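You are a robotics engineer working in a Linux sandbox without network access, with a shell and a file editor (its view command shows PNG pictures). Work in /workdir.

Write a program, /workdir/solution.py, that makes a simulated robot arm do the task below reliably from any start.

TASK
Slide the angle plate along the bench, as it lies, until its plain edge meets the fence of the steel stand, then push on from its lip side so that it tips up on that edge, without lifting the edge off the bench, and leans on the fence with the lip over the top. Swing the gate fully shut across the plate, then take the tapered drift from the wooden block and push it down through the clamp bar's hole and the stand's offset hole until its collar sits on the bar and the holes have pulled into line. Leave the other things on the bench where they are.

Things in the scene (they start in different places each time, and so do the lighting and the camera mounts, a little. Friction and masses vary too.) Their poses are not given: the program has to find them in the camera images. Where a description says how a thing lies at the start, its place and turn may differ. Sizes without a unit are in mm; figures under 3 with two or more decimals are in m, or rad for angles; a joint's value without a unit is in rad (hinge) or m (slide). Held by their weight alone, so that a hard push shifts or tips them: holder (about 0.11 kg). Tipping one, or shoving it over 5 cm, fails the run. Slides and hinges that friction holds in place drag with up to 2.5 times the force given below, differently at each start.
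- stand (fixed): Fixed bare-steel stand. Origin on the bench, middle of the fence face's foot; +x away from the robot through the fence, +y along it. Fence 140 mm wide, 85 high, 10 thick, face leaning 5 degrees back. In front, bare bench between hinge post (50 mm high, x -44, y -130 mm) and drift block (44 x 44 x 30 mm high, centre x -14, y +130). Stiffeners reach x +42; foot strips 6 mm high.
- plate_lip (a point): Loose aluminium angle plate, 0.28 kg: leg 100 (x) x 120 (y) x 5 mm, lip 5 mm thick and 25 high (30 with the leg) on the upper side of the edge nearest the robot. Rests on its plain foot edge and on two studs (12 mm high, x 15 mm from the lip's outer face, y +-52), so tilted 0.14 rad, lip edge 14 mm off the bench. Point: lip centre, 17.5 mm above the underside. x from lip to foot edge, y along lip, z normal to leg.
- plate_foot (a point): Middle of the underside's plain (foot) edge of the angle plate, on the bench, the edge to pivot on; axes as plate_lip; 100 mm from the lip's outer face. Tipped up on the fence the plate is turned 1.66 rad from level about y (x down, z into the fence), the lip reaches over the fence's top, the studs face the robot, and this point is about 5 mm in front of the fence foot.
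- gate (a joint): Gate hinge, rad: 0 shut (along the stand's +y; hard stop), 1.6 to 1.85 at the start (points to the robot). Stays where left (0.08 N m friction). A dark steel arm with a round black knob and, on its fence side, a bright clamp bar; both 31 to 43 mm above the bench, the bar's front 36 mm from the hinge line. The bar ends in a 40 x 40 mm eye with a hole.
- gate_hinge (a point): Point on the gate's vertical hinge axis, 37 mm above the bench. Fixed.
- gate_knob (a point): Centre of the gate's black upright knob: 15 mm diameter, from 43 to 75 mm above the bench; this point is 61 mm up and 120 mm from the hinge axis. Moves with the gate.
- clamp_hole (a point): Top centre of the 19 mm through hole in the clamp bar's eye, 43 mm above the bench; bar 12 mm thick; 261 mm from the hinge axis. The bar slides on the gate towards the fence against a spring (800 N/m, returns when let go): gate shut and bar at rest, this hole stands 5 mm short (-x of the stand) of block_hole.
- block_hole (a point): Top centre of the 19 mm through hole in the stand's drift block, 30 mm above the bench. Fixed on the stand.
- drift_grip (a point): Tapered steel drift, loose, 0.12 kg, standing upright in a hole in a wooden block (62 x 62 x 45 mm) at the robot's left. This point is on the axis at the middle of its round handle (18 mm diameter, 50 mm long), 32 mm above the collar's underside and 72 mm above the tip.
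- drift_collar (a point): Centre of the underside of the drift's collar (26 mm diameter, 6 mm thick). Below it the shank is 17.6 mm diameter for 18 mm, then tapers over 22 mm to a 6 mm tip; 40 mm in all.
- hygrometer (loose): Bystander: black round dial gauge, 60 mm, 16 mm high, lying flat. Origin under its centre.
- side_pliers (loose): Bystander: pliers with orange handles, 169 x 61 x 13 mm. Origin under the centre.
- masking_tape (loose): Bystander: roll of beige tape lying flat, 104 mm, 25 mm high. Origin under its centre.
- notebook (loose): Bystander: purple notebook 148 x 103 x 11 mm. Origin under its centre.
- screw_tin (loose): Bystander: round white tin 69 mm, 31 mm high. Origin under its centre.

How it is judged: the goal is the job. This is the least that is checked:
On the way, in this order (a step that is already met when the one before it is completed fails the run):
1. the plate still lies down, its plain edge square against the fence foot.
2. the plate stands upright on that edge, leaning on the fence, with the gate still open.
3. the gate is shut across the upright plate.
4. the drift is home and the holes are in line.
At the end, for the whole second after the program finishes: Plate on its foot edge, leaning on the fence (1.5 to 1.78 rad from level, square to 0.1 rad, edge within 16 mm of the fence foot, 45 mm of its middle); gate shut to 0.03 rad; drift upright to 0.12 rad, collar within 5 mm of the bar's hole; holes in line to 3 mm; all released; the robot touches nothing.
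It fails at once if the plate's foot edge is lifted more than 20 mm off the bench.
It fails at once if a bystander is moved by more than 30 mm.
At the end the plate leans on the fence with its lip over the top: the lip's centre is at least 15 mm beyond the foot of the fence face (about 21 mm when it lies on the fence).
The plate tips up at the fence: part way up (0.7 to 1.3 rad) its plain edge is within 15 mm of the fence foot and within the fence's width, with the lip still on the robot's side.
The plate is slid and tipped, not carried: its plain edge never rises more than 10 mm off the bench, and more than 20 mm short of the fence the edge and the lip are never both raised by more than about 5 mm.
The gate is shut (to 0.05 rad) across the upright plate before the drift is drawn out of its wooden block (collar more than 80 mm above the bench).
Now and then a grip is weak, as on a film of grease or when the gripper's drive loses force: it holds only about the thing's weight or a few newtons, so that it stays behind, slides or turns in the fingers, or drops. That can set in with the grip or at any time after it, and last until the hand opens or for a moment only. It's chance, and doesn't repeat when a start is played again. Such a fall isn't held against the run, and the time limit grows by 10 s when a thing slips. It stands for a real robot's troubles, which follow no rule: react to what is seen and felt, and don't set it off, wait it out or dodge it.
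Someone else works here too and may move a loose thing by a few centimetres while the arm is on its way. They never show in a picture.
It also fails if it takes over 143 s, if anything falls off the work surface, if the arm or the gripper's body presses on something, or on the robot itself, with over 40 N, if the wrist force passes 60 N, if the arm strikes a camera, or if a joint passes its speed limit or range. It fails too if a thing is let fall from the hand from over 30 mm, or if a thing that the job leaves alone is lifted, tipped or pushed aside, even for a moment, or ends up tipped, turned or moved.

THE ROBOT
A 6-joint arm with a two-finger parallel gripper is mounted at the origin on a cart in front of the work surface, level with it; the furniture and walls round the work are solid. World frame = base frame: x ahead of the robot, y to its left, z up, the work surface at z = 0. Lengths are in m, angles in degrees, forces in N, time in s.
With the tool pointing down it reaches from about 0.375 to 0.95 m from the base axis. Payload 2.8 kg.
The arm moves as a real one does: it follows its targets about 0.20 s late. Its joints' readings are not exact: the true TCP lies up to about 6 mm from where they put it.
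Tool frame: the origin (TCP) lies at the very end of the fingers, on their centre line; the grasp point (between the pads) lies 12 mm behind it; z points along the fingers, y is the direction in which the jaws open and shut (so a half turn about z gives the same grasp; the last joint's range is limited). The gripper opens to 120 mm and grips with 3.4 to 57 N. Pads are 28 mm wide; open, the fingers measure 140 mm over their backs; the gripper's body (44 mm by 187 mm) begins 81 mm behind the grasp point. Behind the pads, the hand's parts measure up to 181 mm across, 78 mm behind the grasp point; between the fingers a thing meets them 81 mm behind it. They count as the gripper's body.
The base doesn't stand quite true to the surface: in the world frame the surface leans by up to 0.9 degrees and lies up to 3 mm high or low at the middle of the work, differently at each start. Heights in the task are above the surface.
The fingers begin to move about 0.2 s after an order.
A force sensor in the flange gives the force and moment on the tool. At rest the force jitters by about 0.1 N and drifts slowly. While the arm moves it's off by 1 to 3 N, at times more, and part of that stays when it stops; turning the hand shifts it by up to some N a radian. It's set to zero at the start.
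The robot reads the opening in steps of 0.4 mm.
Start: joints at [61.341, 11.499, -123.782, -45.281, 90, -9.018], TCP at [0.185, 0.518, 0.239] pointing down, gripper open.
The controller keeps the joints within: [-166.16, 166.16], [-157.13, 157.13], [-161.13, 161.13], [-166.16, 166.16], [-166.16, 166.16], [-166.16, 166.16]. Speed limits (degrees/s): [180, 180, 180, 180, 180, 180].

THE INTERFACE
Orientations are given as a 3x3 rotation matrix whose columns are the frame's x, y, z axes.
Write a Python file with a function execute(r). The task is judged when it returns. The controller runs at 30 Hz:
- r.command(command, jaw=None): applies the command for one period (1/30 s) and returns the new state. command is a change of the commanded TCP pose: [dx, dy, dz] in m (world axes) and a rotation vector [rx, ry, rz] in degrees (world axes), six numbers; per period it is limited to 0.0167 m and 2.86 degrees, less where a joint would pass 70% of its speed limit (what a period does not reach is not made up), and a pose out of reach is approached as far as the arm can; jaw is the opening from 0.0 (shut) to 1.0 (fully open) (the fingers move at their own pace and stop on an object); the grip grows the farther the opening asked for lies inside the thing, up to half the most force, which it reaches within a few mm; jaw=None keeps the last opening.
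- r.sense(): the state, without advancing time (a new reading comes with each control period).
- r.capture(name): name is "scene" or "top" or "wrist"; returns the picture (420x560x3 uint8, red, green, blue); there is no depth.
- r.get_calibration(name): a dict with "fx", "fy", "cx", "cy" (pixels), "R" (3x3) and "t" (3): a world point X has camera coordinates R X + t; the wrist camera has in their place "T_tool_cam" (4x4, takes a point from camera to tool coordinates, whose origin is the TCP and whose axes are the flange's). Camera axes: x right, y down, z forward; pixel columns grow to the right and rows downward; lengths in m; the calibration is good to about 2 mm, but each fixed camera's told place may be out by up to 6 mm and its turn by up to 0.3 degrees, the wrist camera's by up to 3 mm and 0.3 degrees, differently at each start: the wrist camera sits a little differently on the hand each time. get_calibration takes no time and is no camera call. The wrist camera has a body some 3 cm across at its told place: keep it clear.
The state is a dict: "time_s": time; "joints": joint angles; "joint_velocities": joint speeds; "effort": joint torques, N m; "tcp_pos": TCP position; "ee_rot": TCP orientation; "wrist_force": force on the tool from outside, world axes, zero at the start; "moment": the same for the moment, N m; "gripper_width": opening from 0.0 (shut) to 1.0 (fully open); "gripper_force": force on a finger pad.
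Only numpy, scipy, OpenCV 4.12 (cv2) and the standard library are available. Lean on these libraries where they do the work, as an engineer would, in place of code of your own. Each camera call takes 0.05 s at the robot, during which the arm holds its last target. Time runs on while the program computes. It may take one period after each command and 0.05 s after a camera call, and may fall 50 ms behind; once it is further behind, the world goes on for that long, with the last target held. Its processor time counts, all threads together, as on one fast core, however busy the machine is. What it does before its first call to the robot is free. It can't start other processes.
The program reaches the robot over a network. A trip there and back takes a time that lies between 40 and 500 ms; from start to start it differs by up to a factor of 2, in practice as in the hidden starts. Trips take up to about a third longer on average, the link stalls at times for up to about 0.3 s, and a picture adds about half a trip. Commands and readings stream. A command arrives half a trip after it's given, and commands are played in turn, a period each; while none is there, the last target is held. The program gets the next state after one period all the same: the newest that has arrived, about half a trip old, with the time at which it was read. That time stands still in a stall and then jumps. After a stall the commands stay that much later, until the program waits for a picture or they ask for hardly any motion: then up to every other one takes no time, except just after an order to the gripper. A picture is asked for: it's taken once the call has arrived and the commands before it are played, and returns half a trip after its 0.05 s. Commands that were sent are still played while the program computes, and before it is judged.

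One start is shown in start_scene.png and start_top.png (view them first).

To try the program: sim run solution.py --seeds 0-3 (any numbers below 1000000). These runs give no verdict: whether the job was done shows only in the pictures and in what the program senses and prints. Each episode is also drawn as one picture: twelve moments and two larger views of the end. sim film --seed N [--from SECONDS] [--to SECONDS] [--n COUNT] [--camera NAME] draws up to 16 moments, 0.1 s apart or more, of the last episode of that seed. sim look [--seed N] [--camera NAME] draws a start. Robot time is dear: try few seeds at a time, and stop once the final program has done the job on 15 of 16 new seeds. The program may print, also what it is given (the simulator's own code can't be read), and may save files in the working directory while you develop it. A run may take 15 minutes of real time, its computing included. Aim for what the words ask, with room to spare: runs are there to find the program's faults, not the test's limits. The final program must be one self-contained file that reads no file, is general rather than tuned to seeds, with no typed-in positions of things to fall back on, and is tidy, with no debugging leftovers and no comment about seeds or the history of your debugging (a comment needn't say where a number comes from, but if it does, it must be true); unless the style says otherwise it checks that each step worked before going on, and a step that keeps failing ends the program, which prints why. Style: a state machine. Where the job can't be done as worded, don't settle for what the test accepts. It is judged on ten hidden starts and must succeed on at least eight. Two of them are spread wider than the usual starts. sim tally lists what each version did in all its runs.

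View /workdir/start_scene.png

View /workdir/start_top.png

```bash
cd /workdir; ls -la; sim --help; sim run --help; sim look --help; sim film --help; nproc; python3 -c "import cv2,scipy,numpy;print(cv2.__version__,scipy.__version__,numpy.__version__)"; pip list 2>/dev/null
```

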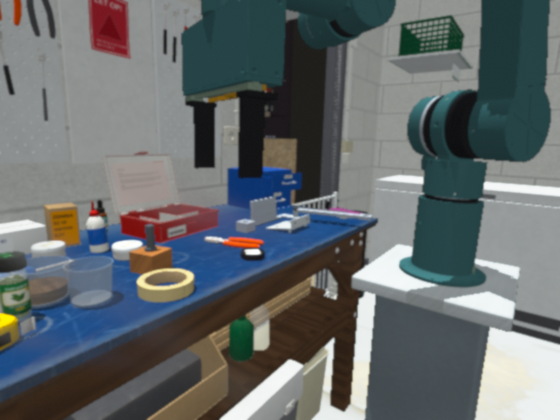

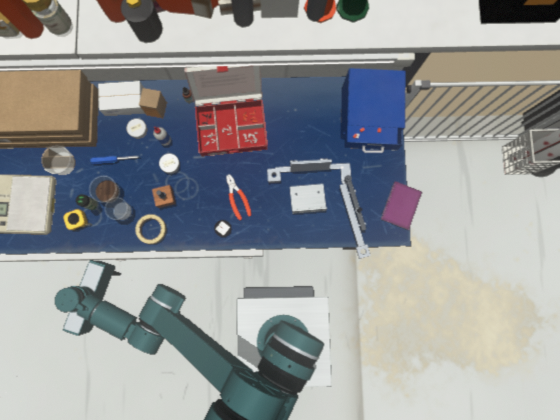

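```text
total 560
drwxr-xr-x  3 agent agent   4096 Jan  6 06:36 .
drwxr-xr-x 23 root  root    4096 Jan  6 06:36 ..
drwxr-xr-x  2 agent agent   4096 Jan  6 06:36 pics
-rw-r--r--  1 agent agent 265819 Jan  1  1970 start_scene.png
-rw-r--r--  1 agent agent 291515 Jan  1  1970 start_top.png
usage: sim [-h] {run,look,film,tally} ...

positional arguments:
  {run,look,film,tally}

options:
  -h, --help            show this help message and exit
usage: sim run [-h] [--seeds SEEDS] [--film] program

positional arguments:
  program

options:
  -h, --help     show this help message and exit
  --seeds SEEDS
  --film
usage: sim look [-h] [--seed SEED] [--camera CAMERA]

options:
  -h, --help       show this help message and exit
  --seed SEED
  --camera CAMERA
usage: sim film [-h] [--seed SEED] [--from START] [--to STOP] [--n N]
                [--camera CAMERA]

options:
  -h, --help       show this help message and exit
  --seed SEED
  --from START
  --to STOP
  --n N
  --camera CAMERA
4
4.12.0 1.16.1 2.3.5
```

```bash
cd /workdir; for s in 0 1 2 3 4 5; do sim look --seed $s --camera top; done; sim look --seed 0 --camera wrist; sim look --seed 1; ls -la pics; sim tally; python3 -c "import matplotlib; print(matplotlib.__version__)"; python3 -c "import PIL; print(PIL.__version__)"
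```

```text
picture: /workdir/pics/look_1.png
picture: /workdir/pics/look_2.png
picture: /workdir/pics/look_3.png
picture: /workdir/pics/look_4.png
picture: /workdir/pics/look_5.png
picture: /workdir/pics/look_6.png
picture: /workdir/pics/look_7.png
picture: /workdir/pics/look_8.png
total 2212
drwxr-xr-x 2 agent agent   4096 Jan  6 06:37 .
drwxr-xr-x 3 agent agent   4096 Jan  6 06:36 ..
-rw-r--r-- 1 agent agent 282433 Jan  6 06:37 look_1.png
-rw-r--r-- 1 agent agent 288893 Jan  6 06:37 look_2.png
-rw-r--r-- 1 agent agent 294073 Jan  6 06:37 look_3.png
-rw-r--r-- 1 agent agent 287356 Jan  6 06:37 look_4.png
-rw-r--r-- 1 agent agent 292889 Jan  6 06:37 look_5.png
-rw-r--r-- 1 agent agent 294499 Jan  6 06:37 look_6.png
-rw-r--r-- 1 agent agent 236929 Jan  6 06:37 look_7.png
-rw-r--r-- 1 agent agent 269449 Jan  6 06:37 look_8.png
no runs yet
12.3.0
Traceback (most recent call last):
  File "<string>", line 1, in <module>
    import matplotlib; print(matplotlib.__version__)
    ^^^^^^^^^^^^^^^^^
ModuleNotFoundError: No module named 'matplotlib'
```

```bash
cd /workdir; python3 -c "
import cv2,numpy as np
ims=[cv2.imread(f'pics/look_{i}.png') for i in range(1,9)]
print([i.shape for i in ims])
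cv2.imwrite('m.png',np.vstack([np.hstack(ims[0:3]),np.hstack(ims[3:6])]))
cv2.imwrite('m2.png',np.hstack(ims[6:8]))
"
```

View /workdir/m.png

View /workdir/m2.png

```text
[(420, 560, 3), (420, 560, 3), (420, 560, 3), (420, 560, 3), (420, 560, 3), (420, 560, 3), (420, 560, 3), (420, 560, 3)]
```

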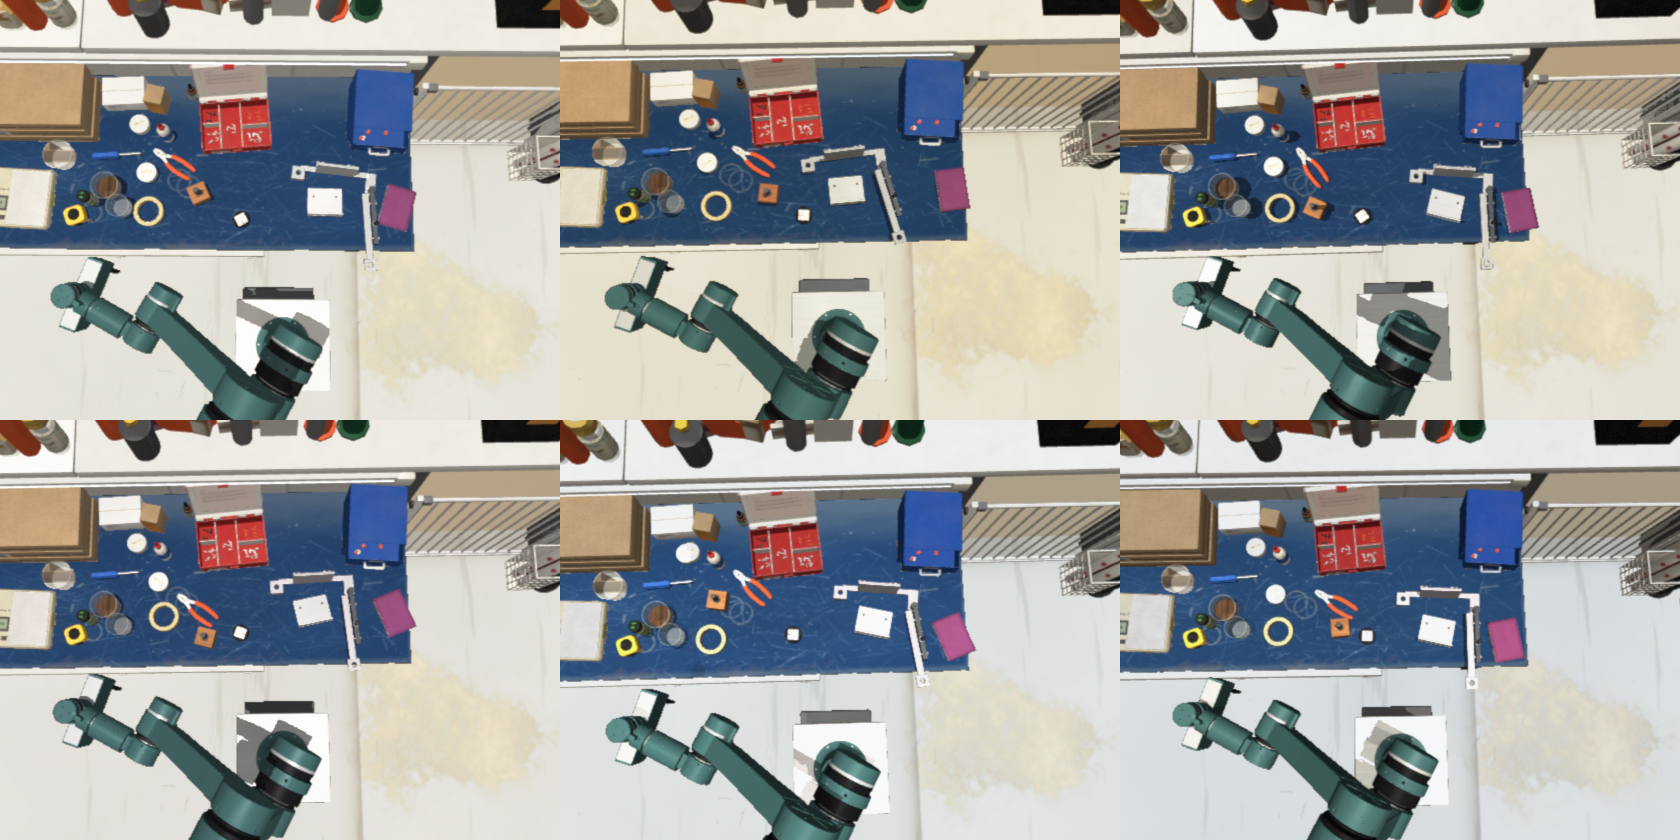

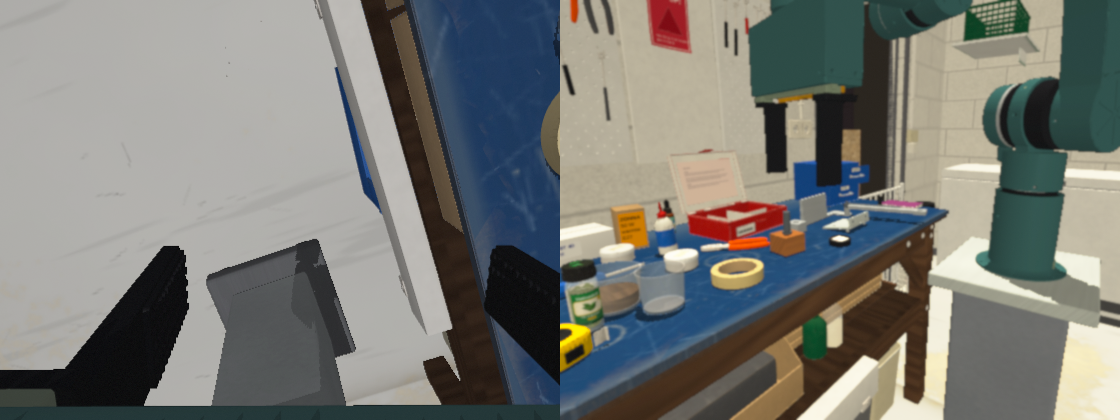

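```bash
cd /workdir; mkdir -p dev data; cat > dev/p0.py <<'E'
import numpy as np, cv2, pickle, time
def execute(r):
    np.set_printoptions(precision=4,suppress=True,linewidth=150)
    s=r.sense(); print(s)
    for n in ('scene','top','wrist'): print(n,r.get_calibration(n))
    for n in ('top','scene','wrist'):
        im=r.capture(n); print(r.sense()['time_s'])
    for i in range(5):
        s=r.command([0]*6); print(s['time_s'])
E
sim run dev/p0.py --seeds 0
python3 -c "
import cv2
im=cv2.imread('pics/look_1.png')[130:290,170:430]
cv2.imwrite('m.png',cv2.resize(im,None,fx=5,fy=5,interpolation=cv2.INTER_CUBIC))"
```

View /workdir/m.png

```text
seed 0: ran (4.25 s)
  peaks (forces smoothed over 0.04 s; joint_speed as a share of its limit): {'wrist_N': 0.03, 'joint_speed': 0.0}
  printed:
    {'time_s': 0.0, 'joints': array([  61.3412,   11.5026, -123.794 ,  -45.0144,   90.0013,   -9.0209]), 'joint_velocities': array([ 0.0717, -0.0852, -0.1319, -0.1136, -0.2363, -0.0224]), 'effort': array([ -0.1198, -40.9376,  23.6831,  -3.8625,  -0.0026,   0.0021]), 'tcp_pos': array([0.1843, 0.5169, 0.2375]), 'ee_rot': array([[ 0.3361,  0.9418, -0.0024],
           [ 0.9418, -0.3361, -0.0043],
           [-0.0049, -0.0008, -1.    ]]), 'wrist_force': array([0., 0., 0.]), 'moment': array([-0.    , -0.0007,  0.0004]), 'gripper_force': 0.0, 'gripper_width': 0.9997834776815455}
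    scene {'fx': 350.22429001093917, 'fy': 350.22429001093917, 'cx': 280.59489589371987, 'cy': 211.54055479267478, 'R': array([[-0.8302, -0.5567, -0.0297],
           [-0.1036,  0.2064, -0.973 ],
           [ 0.5478, -0.8047, -0.229 ]]), 't': array([0.3587, 0.1106, 0.7904])}
    top {'fx': 446.9249936435759, 'fy': 446.9249936435759, 'cx': 269.0103542566293, 'cy': 210.29772358823897, 'R': array([[ 0.0026, -1.    , -0.0065],
           [-0.9904, -0.0017, -0.1384],
           [ 0.1384,  0.0068, -0.9904]]), 't': array([0.0474, 0.458 , 1.5197])}
    wrist {'fx': 431.83645850261587, 'fy': 431.83645850261587, 'cx': 273.596090441582, 'cy': 206.29383792357868, 'T_tool_cam': array([[-0.0007, -0.9682, -0.2503,  0.0709],
           [ 1.    , -0.0006, -0.0007, -0.024 ],
           [ 0.0005, -0.2503,  0.9682, -0.1633],
           [ 0.    ,  0.    ,  0.    ,  1.    ]])}
    0.5667
    1.4333
    2.2
    2.2333
    2.2667
    2.2667
    2.3
    2.3333
seed 0 drawn, picture: /workdir/pics/film_1_0.png
1 run
```

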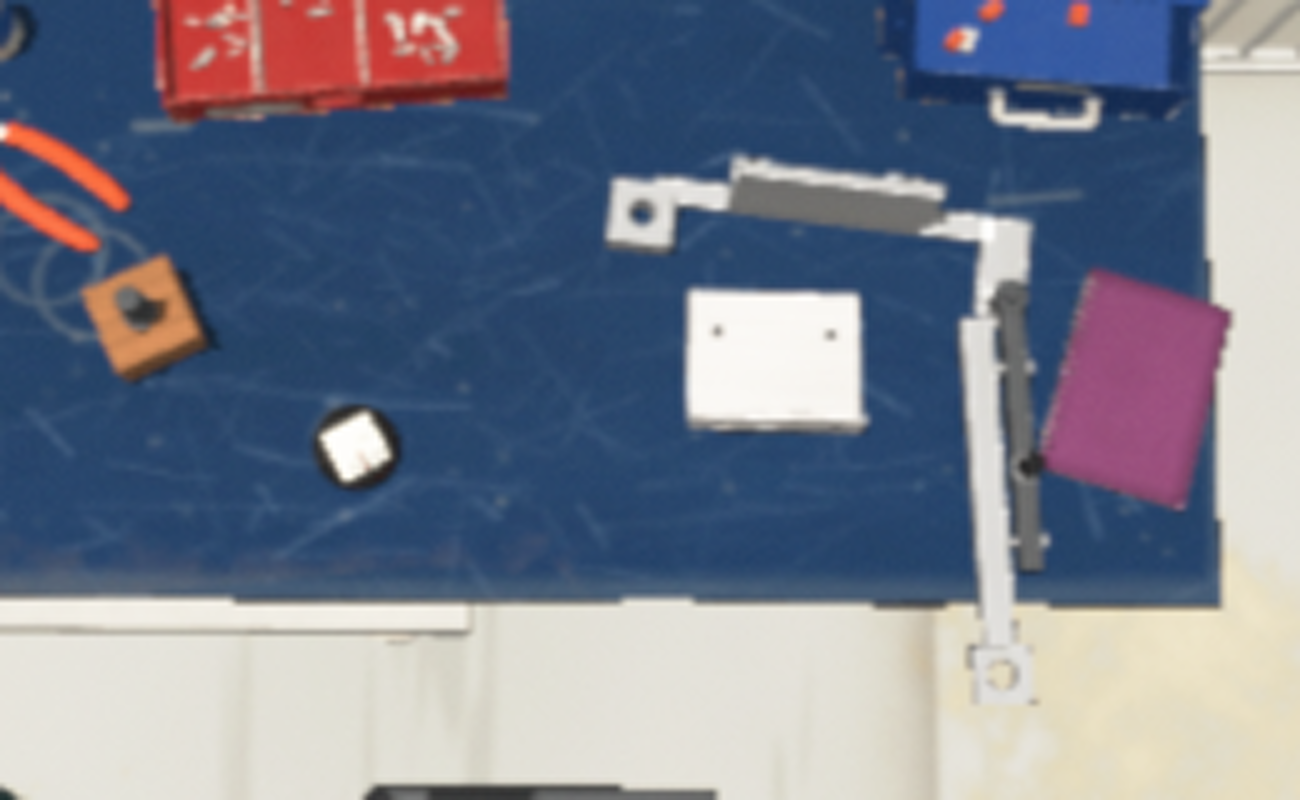

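```bash
cd /workdir; cat > dev/lib0.py <<'E'
import numpy as np, cv2, pickle, time
from scipy.spatial.transform import Rotation as Rot
np.set_printoptions(precision=4,suppress=True,linewidth=150)
def down(yaw,tilt=0):
    return (Rot.from_euler('z',yaw,degrees=True)*Rot.from_euler('y',-tilt,degrees=True)).as_matrix()@np.diag([1,-1,-1.])
class A:
    def __init__(s,r):
        s.r=r; s.s=r.sense(); s.p=s.s['tcp_pos'].copy(); s.R=s.s['ee_rot'].copy(); s.log=[]; s.pics=[]
        s.cal={n:r.get_calibration(n) for n in('scene','top','wrist')}
    def step(s,p,R,jaw=None):
        s.s=s.r.command(np.r_[p-s.p,Rot.from_matrix(R@s.R.T).as_rotvec(degrees=True)],jaw); s.p=np.array(p,float);s.R=R
        s.log.append((s.p.copy(),s.R.copy(),s.s))
    def move(s,p,R=None,v=.25,w=50,jaw=None):
        R=s.R if R is None else R; p=np.array(p,float);p0=s.p.copy();R0=s.R.copy()
        rv=Rot.from_matrix(R@R0.T).as_rotvec()
        n=int(max(np.linalg.norm(p-p0)/v,np.degrees(np.linalg.norm(rv))/w,.2)*1.5*30)
        for i in range(1,n+1):
            u=i/n;u=u*u*(3-2*u)
            s.step(p0+(p-p0)*u,Rot.from_rotvec(rv*u).as_matrix()@R0,jaw)
    def wait(s,t,jaw=None):
        for i in range(int(t*30)): s.step(s.p,s.R,jaw)
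    def pic(s,n='wrist'):
        im=s.r.capture(n); st=s.r.sense(); s.pics.append((n,im,st)); print('pic',len(s.pics)-1,n,st['time_s'],st['tcp_pos'],st['tcp_pos']-s.p,st['joints'],st['wrist_force'])
    def save(s,f): pickle.dump(dict(cal=s.cal,log=s.log,pics=s.pics),open(f,'wb'))
E
cat dev/lib0.py > dev/p1.py; cat >> dev/p1.py <<'E'
def execute(r):
    a=A(r); a.pic('top')
    a.move([.43,.27,.2],down(0)); a.wait(.5); a.pic()
    a.move([.47,.27,.13],down(0)); a.wait(.5); a.pic()
    a.move([.50,-.19,.25],down(0)); a.wait(.5); a.pic()
    a.move([.52,-.19,.14],down(0)); a.wait(.5); a.pic()
    a.move([.55,-.08,.12],down(0)); a.wait(.5); a.pic()
    a.move([.55,-.08,.12],down(90)); a.wait(.5); a.pic()
    a.move([.45,-.0,.12],down(0,25),jaw=.4); a.wait(.5); a.pic(); a.pic('scene')
    a.move([.45,-.0,.12],down(0,40),jaw=0); a.wait(.5); a.pic()
    a.move([.45,-.0,.02],down(0,0),jaw=0); a.wait(1); a.pic(); a.pic('scene')
    f0=a.s['wrist_force'].copy()
    for i in range(400):
        a.step(a.p+[0,0,-.003/30],a.R)
        if a.s['wrist_force'][2]-f0[2]>3: break
    a.wait(1.5); a.pic()
    a.move(a.p+[0,0,.03]); a.wait(1)
    a.save('/workdir/data/p1.pkl')
E
sim run dev/p1.py --seeds 0
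python3 -c "
import pickle,cv2,numpy as np
d=pickle.load(open('data/p1.pkl','rb'))
ims=[p[1][...,::-1] for p in d['pics'][1:13]]
cv2.imwrite('m.png',np.vstack([np.hstack(ims[i:i+3]) for i in range(0,12,3)]))
"
```

View /workdir/m.png

```text
seed 0: ran (45.71 s, 0.07 s of it while the program computed)
  peaks (forces smoothed over 0.04 s; joint_speed as a share of its limit): {'wrist_N': 39.85, 'joint_speed': 0.53}
  printed:
    pic 0 top 0.5667 [0.1843 0.517  0.2376] [0.0001 0.0001 0.0001] [  61.341    11.4994 -123.7826  -45.0152   90.0016   -9.0178] [-0.2022 -0.7848 -0.1688]
    pic 1 wrist 3.975 [0.4305 0.2711 0.2011] [0.0005 0.0011 0.0011] [  22.5127   11.8032 -132.5988  -54.6409   89.8559   22.5096] [ 3.0589 -3.567  -0.3697]
    pic 2 wrist 5.8583 [0.4707 0.2711 0.1313] [0.0007 0.0011 0.0013] [  20.877    25.9714 -129.76    -66.0056   89.8524   20.8915] [ 3.6437 -3.5504 -0.1641]
    pic 3 wrist 10.075 [ 0.5006 -0.1889  0.251 ] [0.0006 0.0011 0.001 ] [ -29.9906    8.2142 -125.4348  -43.9095   90.0979  -29.9933] [ 3.1164 -4.2347  0.3566]
    pic 4 wrist 12.0667 [ 0.5208 -0.1891  0.1414] [0.0008 0.0009 0.0014] [ -28.9494   25.2141 -127.8028  -63.3093   90.103   -28.956 ] [ 4.4605 -4.4824 -0.4468]
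    pic 5 wrist 14.05 [ 0.5505 -0.0788  0.121 ] [0.0005 0.0012 0.001 ] [ -17.1065   28.5473 -127.8312  -66.6474   90.1012  -17.0894] [ 2.9276 -3.3971 -0.2127]
    pic 6 wrist 18.0417 [ 0.5504 -0.0779  0.1202] [0.0004 0.0021 0.0002] [ -17.0932   28.5522 -127.6105  -66.0393   90.2697 -107.1938] [-2.1128  0.324  -0.4451]
    pic 7 wrist 22.15 [0.4508 0.0011 0.1212] [0.0008 0.0011 0.0012] [ -14.1367   54.4186 -155.7539 -144.8137   95.9536  -12.8254] [ 3.2197 -3.5455  2.0697]
    pic 8 scene 22.9833 [0.4506 0.0011 0.1211] [0.0006 0.0011 0.0011] [ -14.1324   54.4337 -155.7705 -144.8198   95.9409  -12.8231] [ 3.7079 -3.606   2.0719]
    pic 9 wrist 24.8917 [ 0.4788 -0.0004  0.1319] [ 0.0288 -0.0004  0.0119] [ -15.365    68.1299 -150.4488 -166.1472   99.6499  -12.1209] [ 1.9613 -2.9497  2.9615]
    pic 10 wrist 27.9 [ 0.4788 -0.0004  0.0319] [ 0.0288 -0.0004  0.0119] [ -10.3654   41.1243 -138.6863  -88.4241   89.8929  -10.3613] [ 3.2394 -3.709  -0.229 ]
    pic 11 scene 28.9 [ 0.4789 -0.0004  0.0319] [ 0.0289 -0.0004  0.0119] [ -10.3616   41.1237 -138.6816  -88.422    89.889   -10.3616] [ 3.3692 -3.7866 -0.1961]
    pic 12 wrist 42.6083 [ 0.4789 -0.0004  0.0006] [ 0.0289 -0.0004  0.0144] [ -10.3438   47.7785 -137.6366  -94.3576   89.8496  -10.3759] [-17.1001  -0.5316  34.6639]
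seed 0 drawn, picture: /workdir/pics/film_2_0.png
1 run
```

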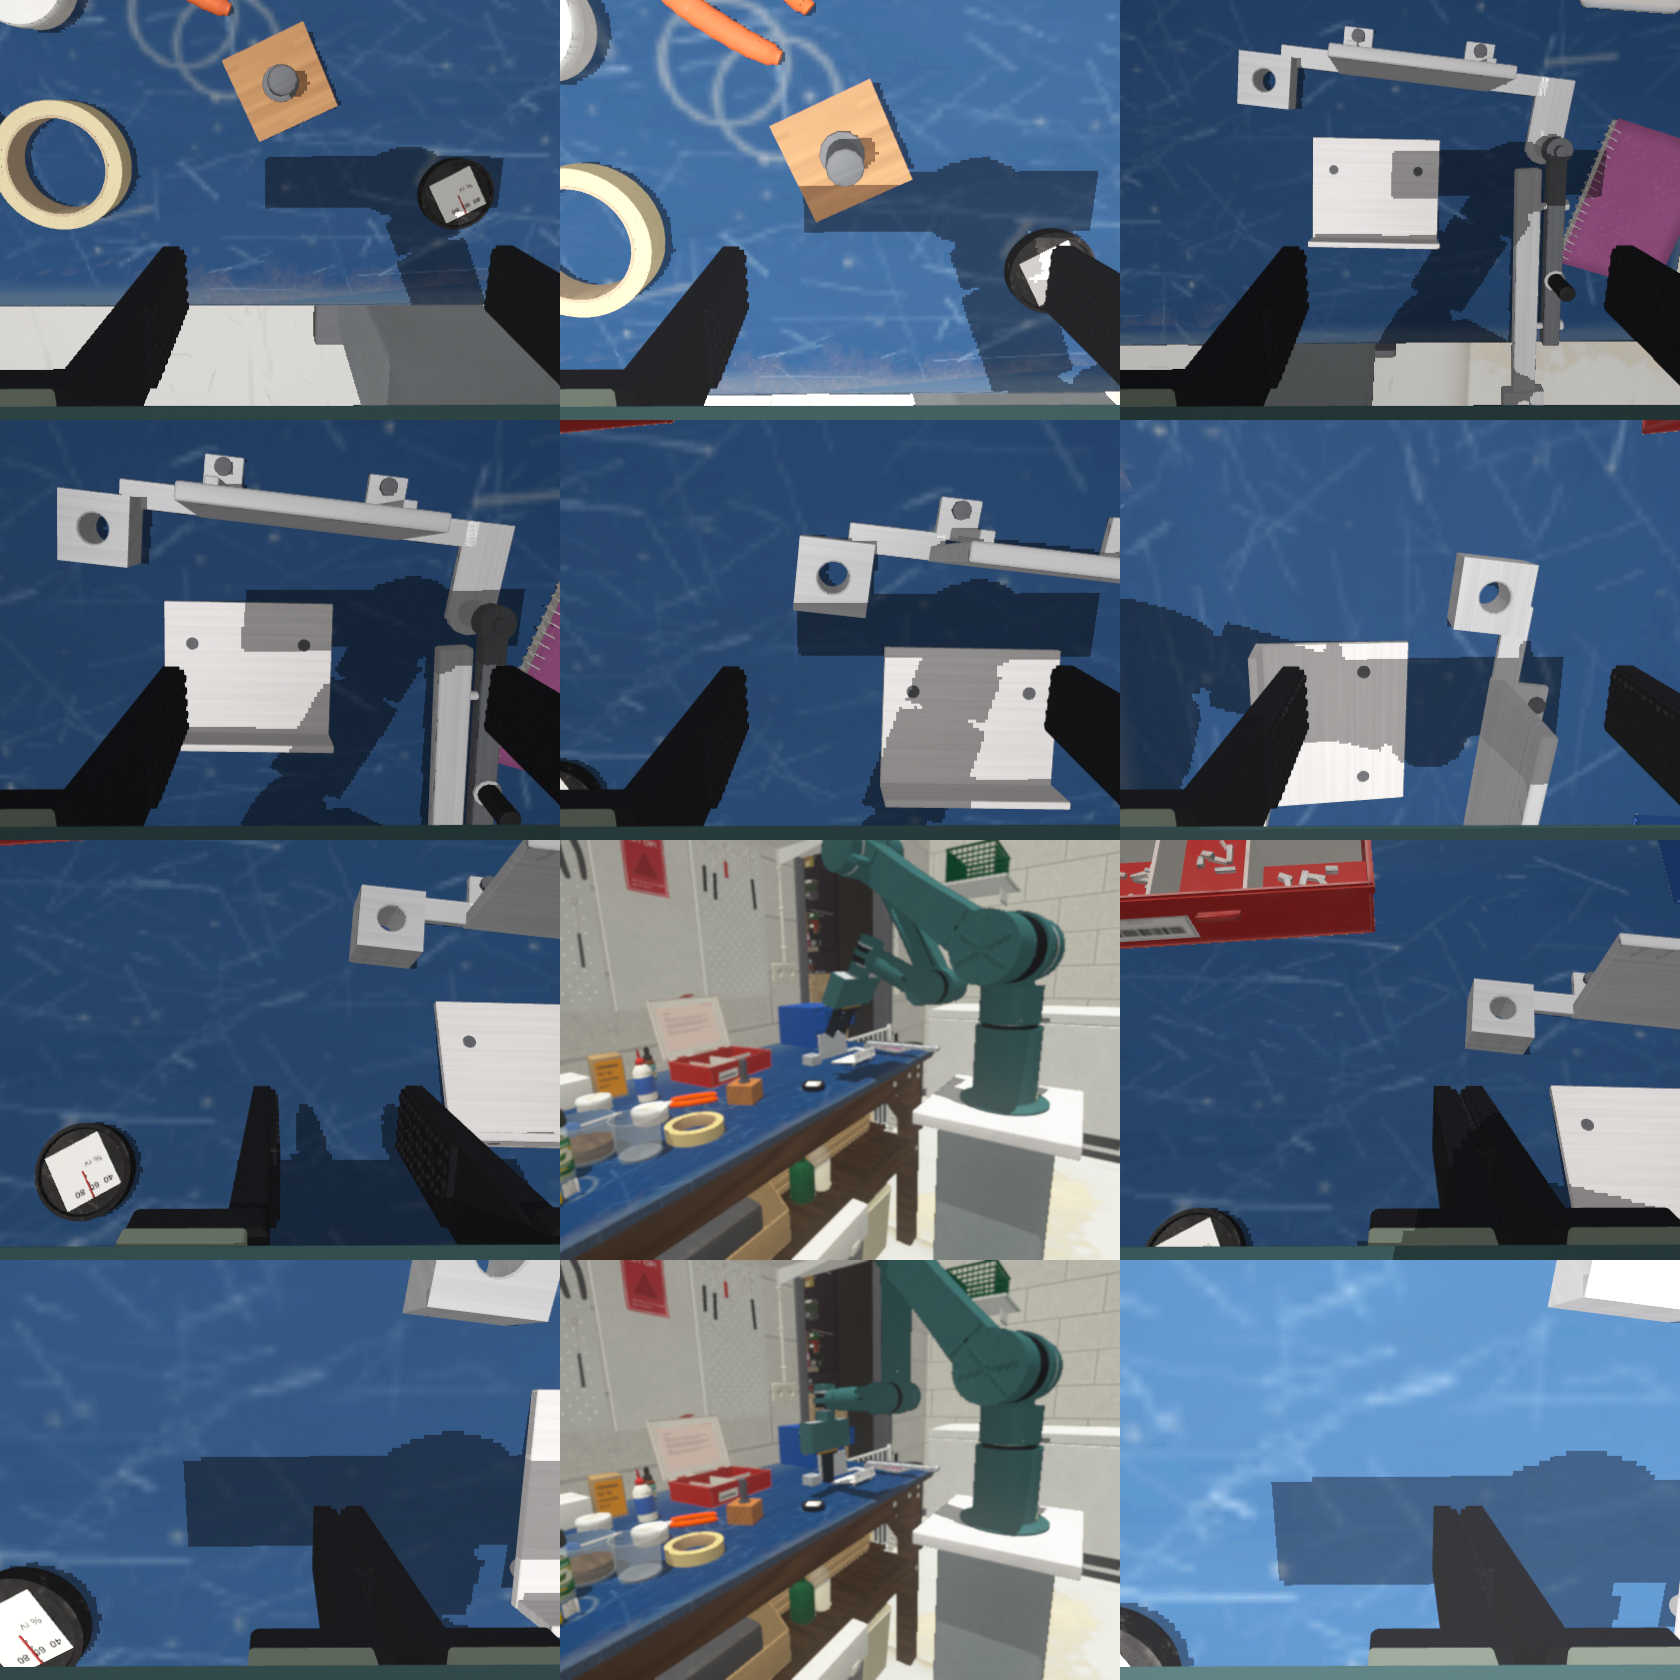

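```bash
cd /workdir; cat > dev/kin.py <<'E'
import pickle,numpy as np
from scipy.optimize import least_squares
from scipy.spatial.transform import Rotation as Rot
np.set_printoptions(precision=4,suppress=True,linewidth=170)
d=pickle.load(open('data/p1.pkl','rb')); L=d['log']
for p,R,s in L[-150:-20:3]: print(round(s['time_s'],2),p[2].round(5),s['tcp_pos'],s['wrist_force'],s['moment'])
Q=np.radians([l[2]['joints'] for l in L[::8]]);P=np.array([l[2]['tcp_pos'] for l in L[::8]]);RR=np.array([l[2]['ee_rot'] for l in L[::8]])
# product of exponentials
def fk(x,Q):
    R=np.tile(np.eye(3),(len(Q),1,1));p=np.zeros((len(Q),3))
    for j in range(6):
        p=p+R@x[3*j:3*j+3]; R=R@Rot.from_rotvec(np.outer(Q[:,j],ax[j])).as_matrix()
    return p+R@x[18:21],R
import itertools
best=[]
for sg in itertools.product([1,-1],repeat=5):
  for a5,a6 in ((2,1),(0,1),(2,0),(0,2),(1,2)):
    E=np.eye(3);ax=[E[2],sg[0]*E[1],sg[1]*E[1],sg[2]*E[1],sg[3]*E[a5],sg[4]*E[a6]]
    _,R=fk(np.zeros(21),Q); M=np.transpose(R,(0,2,1))@RR
    best.append((M.std(0).sum(),ax,M.mean(0)))
best.sort(key=lambda b:b[0])
for b in best[:3]:print(b)
ax=best[0][1]
r=least_squares(lambda x:np.r_[(fk(x,Q)[0]-P).ravel(),1e-4*x],np.zeros(21));print(r.x.reshape(-1,3),np.abs(r.fun).max())
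E
python3 dev/kin.py
```

View /workdir/pics/film_2_0.png

```text
38.01 -0.0073 [ 0.4791 -0.0004  0.0071] [ 3.4664 -3.6015  0.0007] [-0.1319 -0.1283 -0.0415]
38.11 -0.0076 [ 0.4789 -0.0004  0.0068] [ 3.3472 -3.9269  0.0836] [-0.1352 -0.1325 -0.0425]
38.17 -0.0079 [ 0.4789 -0.0004  0.0066] [ 3.7698 -4.5217 -0.0354] [-0.156  -0.1363 -0.0421]
38.27 -0.0082 [ 0.4788 -0.0004  0.0063] [ 4.4939 -4.41   -0.2464] [-0.157  -0.1637 -0.0504]
38.42 -0.0085 [ 0.4788 -0.0004  0.0058] [ 4.088  -4.1223  0.2852] [-0.1378 -0.1508 -0.0445]
38.52 -0.0088 [ 0.4792 -0.0004  0.0056] [ 3.892  -3.8392  0.0775] [-0.1208 -0.1472 -0.0503]
38.55 -0.0091 [ 0.4791 -0.0004  0.0055] [ 3.9979 -3.5728 -0.0442] [-0.1232 -0.1485 -0.038 ]
38.61 -0.0094 [ 0.479  -0.0004  0.0053] [ 3.6888 -3.8039 -0.3051] [-0.1401 -0.1411 -0.0545]
38.71 -0.0097 [ 0.4789 -0.0004  0.005 ] [ 3.95   -3.2679 -0.0782] [-0.1277 -0.1433 -0.0395]
38.81 -0.01 [ 0.4787 -0.0004  0.0046] [ 3.793  -3.7824 -0.3075] [-0.1298 -0.1519 -0.0425]
38.92 -0.0103 [ 0.4786 -0.0003  0.0042] [ 4.0947 -3.5792 -0.1754] [-0.1183 -0.158  -0.0498]
39.11 -0.0106 [ 0.4791 -0.0004  0.0038] [ 3.249  -2.3778 -0.06  ] [-0.08   -0.1168 -0.0421]
39.21 -0.0109 [ 0.479  -0.0004  0.0035] [ 3.2655 -2.9368  0.1544] [-0.1019 -0.1271 -0.0407]
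39.31 -0.0112 [ 0.4788 -0.0004  0.0031] [ 3.5891 -3.4064  0.0059] [-0.1247 -0.1363 -0.0482]
39.4 -0.0115 [ 0.4787 -0.0004  0.0028] [ 3.7235 -3.3907  0.325 ] [-0.1106 -0.1377 -0.0407]
39.5 -0.0118 [ 0.4786 -0.0003  0.0025] [ 2.987  -3.2557  0.1393] [-0.1114 -0.1123 -0.0447]
39.55 -0.0121 [ 0.479  -0.0004  0.0025] [ 3.8648 -3.2609 -0.1943] [-0.0954 -0.1478 -0.0412]
39.65 -0.0124 [ 0.4791 -0.0004  0.0022] [ 3.4407 -3.0181  0.2973] [-0.1039 -0.1427 -0.0393]
39.81 -0.0127 [ 0.4789 -0.0004  0.0017] [ 3.5802 -3.5278  0.3366] [-0.1232 -0.1432 -0.0453]
39.91 -0.013 [ 0.4787 -0.0004  0.0013] [ 3.6146 -3.3476  0.7939] [-0.1017 -0.1256 -0.0439]
40.01 -0.0133 [ 0.4786 -0.0003  0.001 ] [ 3.7775 -3.3699 -0.1008] [-0.1129 -0.1616 -0.0421]
40.08 -0.0136 [ 0.4788 -0.0004  0.0008] [ 2.3052 -3.4517  0.6761] [-0.0829  0.1069 -0.0266]
40.18 -0.0138 [ 0.4789 -0.0004  0.0008] [ 0.4417 -2.8577  4.4297] [-0.004   0.5573 -0.0162]
40.29 -0.0138 [ 0.4789 -0.0004  0.0007] [-2.2903 -2.6063  8.9315] [ 0.0526  1.0106 -0.0122]
40.39 -0.0138 [ 0.4788 -0.0004  0.0007] [-4.1936 -2.5081 12.5682] [ 0.1149  1.4125 -0.0079]
40.51 -0.0138 [ 0.4789 -0.0004  0.0007] [-6.7273 -2.2818 16.9739] [0.1926 1.9308 0.0015]
40.61 -0.0138 [ 0.4789 -0.0004  0.0006] [-8.3959 -1.7653 20.3056] [0.2852 2.3383 0.0107]
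40.69 -0.0138 [ 0.4789 -0.0004  0.0006] [-10.3523  -1.4403  24.066 ] [0.322  2.7156 0.0119]
40.79 -0.0138 [ 0.4789 -0.0004  0.0006] [-12.4708  -0.935   27.5366] [0.3991 3.1596 0.0032]
40.84 -0.0138 [ 0.4789 -0.0004  0.0006] [-13.9194  -0.8313  29.2735] [0.4214 3.3846 0.0168]
40.94 -0.0138 [ 0.4789 -0.0004  0.0006] [-15.8383  -0.63    32.6584] [0.4846 3.7801 0.0149]
41.05 -0.0138 [ 0.4789 -0.0004  0.0006] [-16.3892  -0.6486  33.973 ] [0.5132 3.957  0.0163]
41.15 -0.0138 [ 0.4789 -0.0004  0.0006] [-16.9058  -0.3746  34.6991] [0.5294 4.0148 0.0127]
41.27 -0.0138 [ 0.4789 -0.0004  0.0006] [-16.9065  -0.4654  34.5758] [0.5306 4.0359 0.0221]
41.38 -0.0138 [ 0.4789 -0.0004  0.0006] [-17.0906  -0.4307  34.6304] [0.5219 4.0416 0.0222]
41.49 -0.0138 [ 0.4789 -0.0004  0.0006] [-16.8221  -0.6113  34.3307] [0.5331 4.0398 0.0168]
41.58 -0.0138 [ 0.4789 -0.0004  0.0006] [-17.0599  -0.5972  34.2438] [0.5281 4.0432 0.0089]
42.64 -0.01277 [ 0.4789 -0.0004  0.0006] [-16.972   -0.6861  34.2983] [0.5354 4.0442 0.0232]
42.71 -0.00129 [ 0.4789 -0.0004  0.0006] [-16.8502  -0.7167  34.7377] [0.5219 4.0403 0.0218]
42.81 0.01241 [ 0.4789 -0.0004  0.0006] [-16.7394  -0.4024  34.4202] [0.5225 4.04   0.0163]
42.9 0.0162 [ 0.4789 -0.0004  0.0006] [-16.8072  -0.3608  34.4991] [0.5266 4.0378 0.0109]
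42.98 0.0162 [ 0.4789 -0.0004  0.0006] [-16.8726  -0.6111  34.6314] [0.5292 4.0441 0.0036]
43.08 0.0162 [ 0.4789 -0.0004  0.0006] [-16.649   -0.4907  34.5613] [0.5449 4.0407 0.0143]
43.17 0.0162 [ 0.4789 -0.0004  0.0006] [-16.6447  -0.5837  34.5277] [0.5244 4.0398 0.0244]
(np.float64(1.548077249354254e-15), [array([0., 0., 1.]), array([0., 1., 0.]), array([-0., -1., -0.]), array([0., 1., 0.]), array([0., 0., 1.]), array([-0., -1., -0.])], array([[ 0., -1., -0.],
       [-0.,  0., -1.],
       [ 1.,  0., -0.]]))
(np.float64(0.2046177918065993), [array([0., 0., 1.]), array([0., 1., 0.]), array([-0., -1., -0.]), array([0., 1., 0.]), array([0., 1., 0.]), array([0., 0., 1.])], array([[-0.998 , -0.0018, -0.0214],
       [ 0.0007, -0.9995,  0.005 ],
       [-0.0215,  0.0048,  0.9975]]))
(np.float64(0.2046177918065994), [array([0., 0., 1.]), array([0., 1., 0.]), array([-0., -1., -0.]), array([0., 1., 0.]), array([-0., -1., -0.]), array([-0., -0., -1.])], array([[ 0.9995, -0.0018, -0.0048],
       [-0.0007, -0.998 ,  0.0215],
       [-0.005 , -0.0214, -0.9975]]))
[[-0.      0.      0.1649]
 [-0.      0.0216  0.1649]
 [ 0.      0.0216  0.4193]
 [-0.      0.0216  0.369 ]
 [ 0.      0.0216  0.1   ]
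 [ 0.     -0.12    0.1   ]
 [-0.     -0.12   -0.    ]] 4.1933998258873716e-05
```

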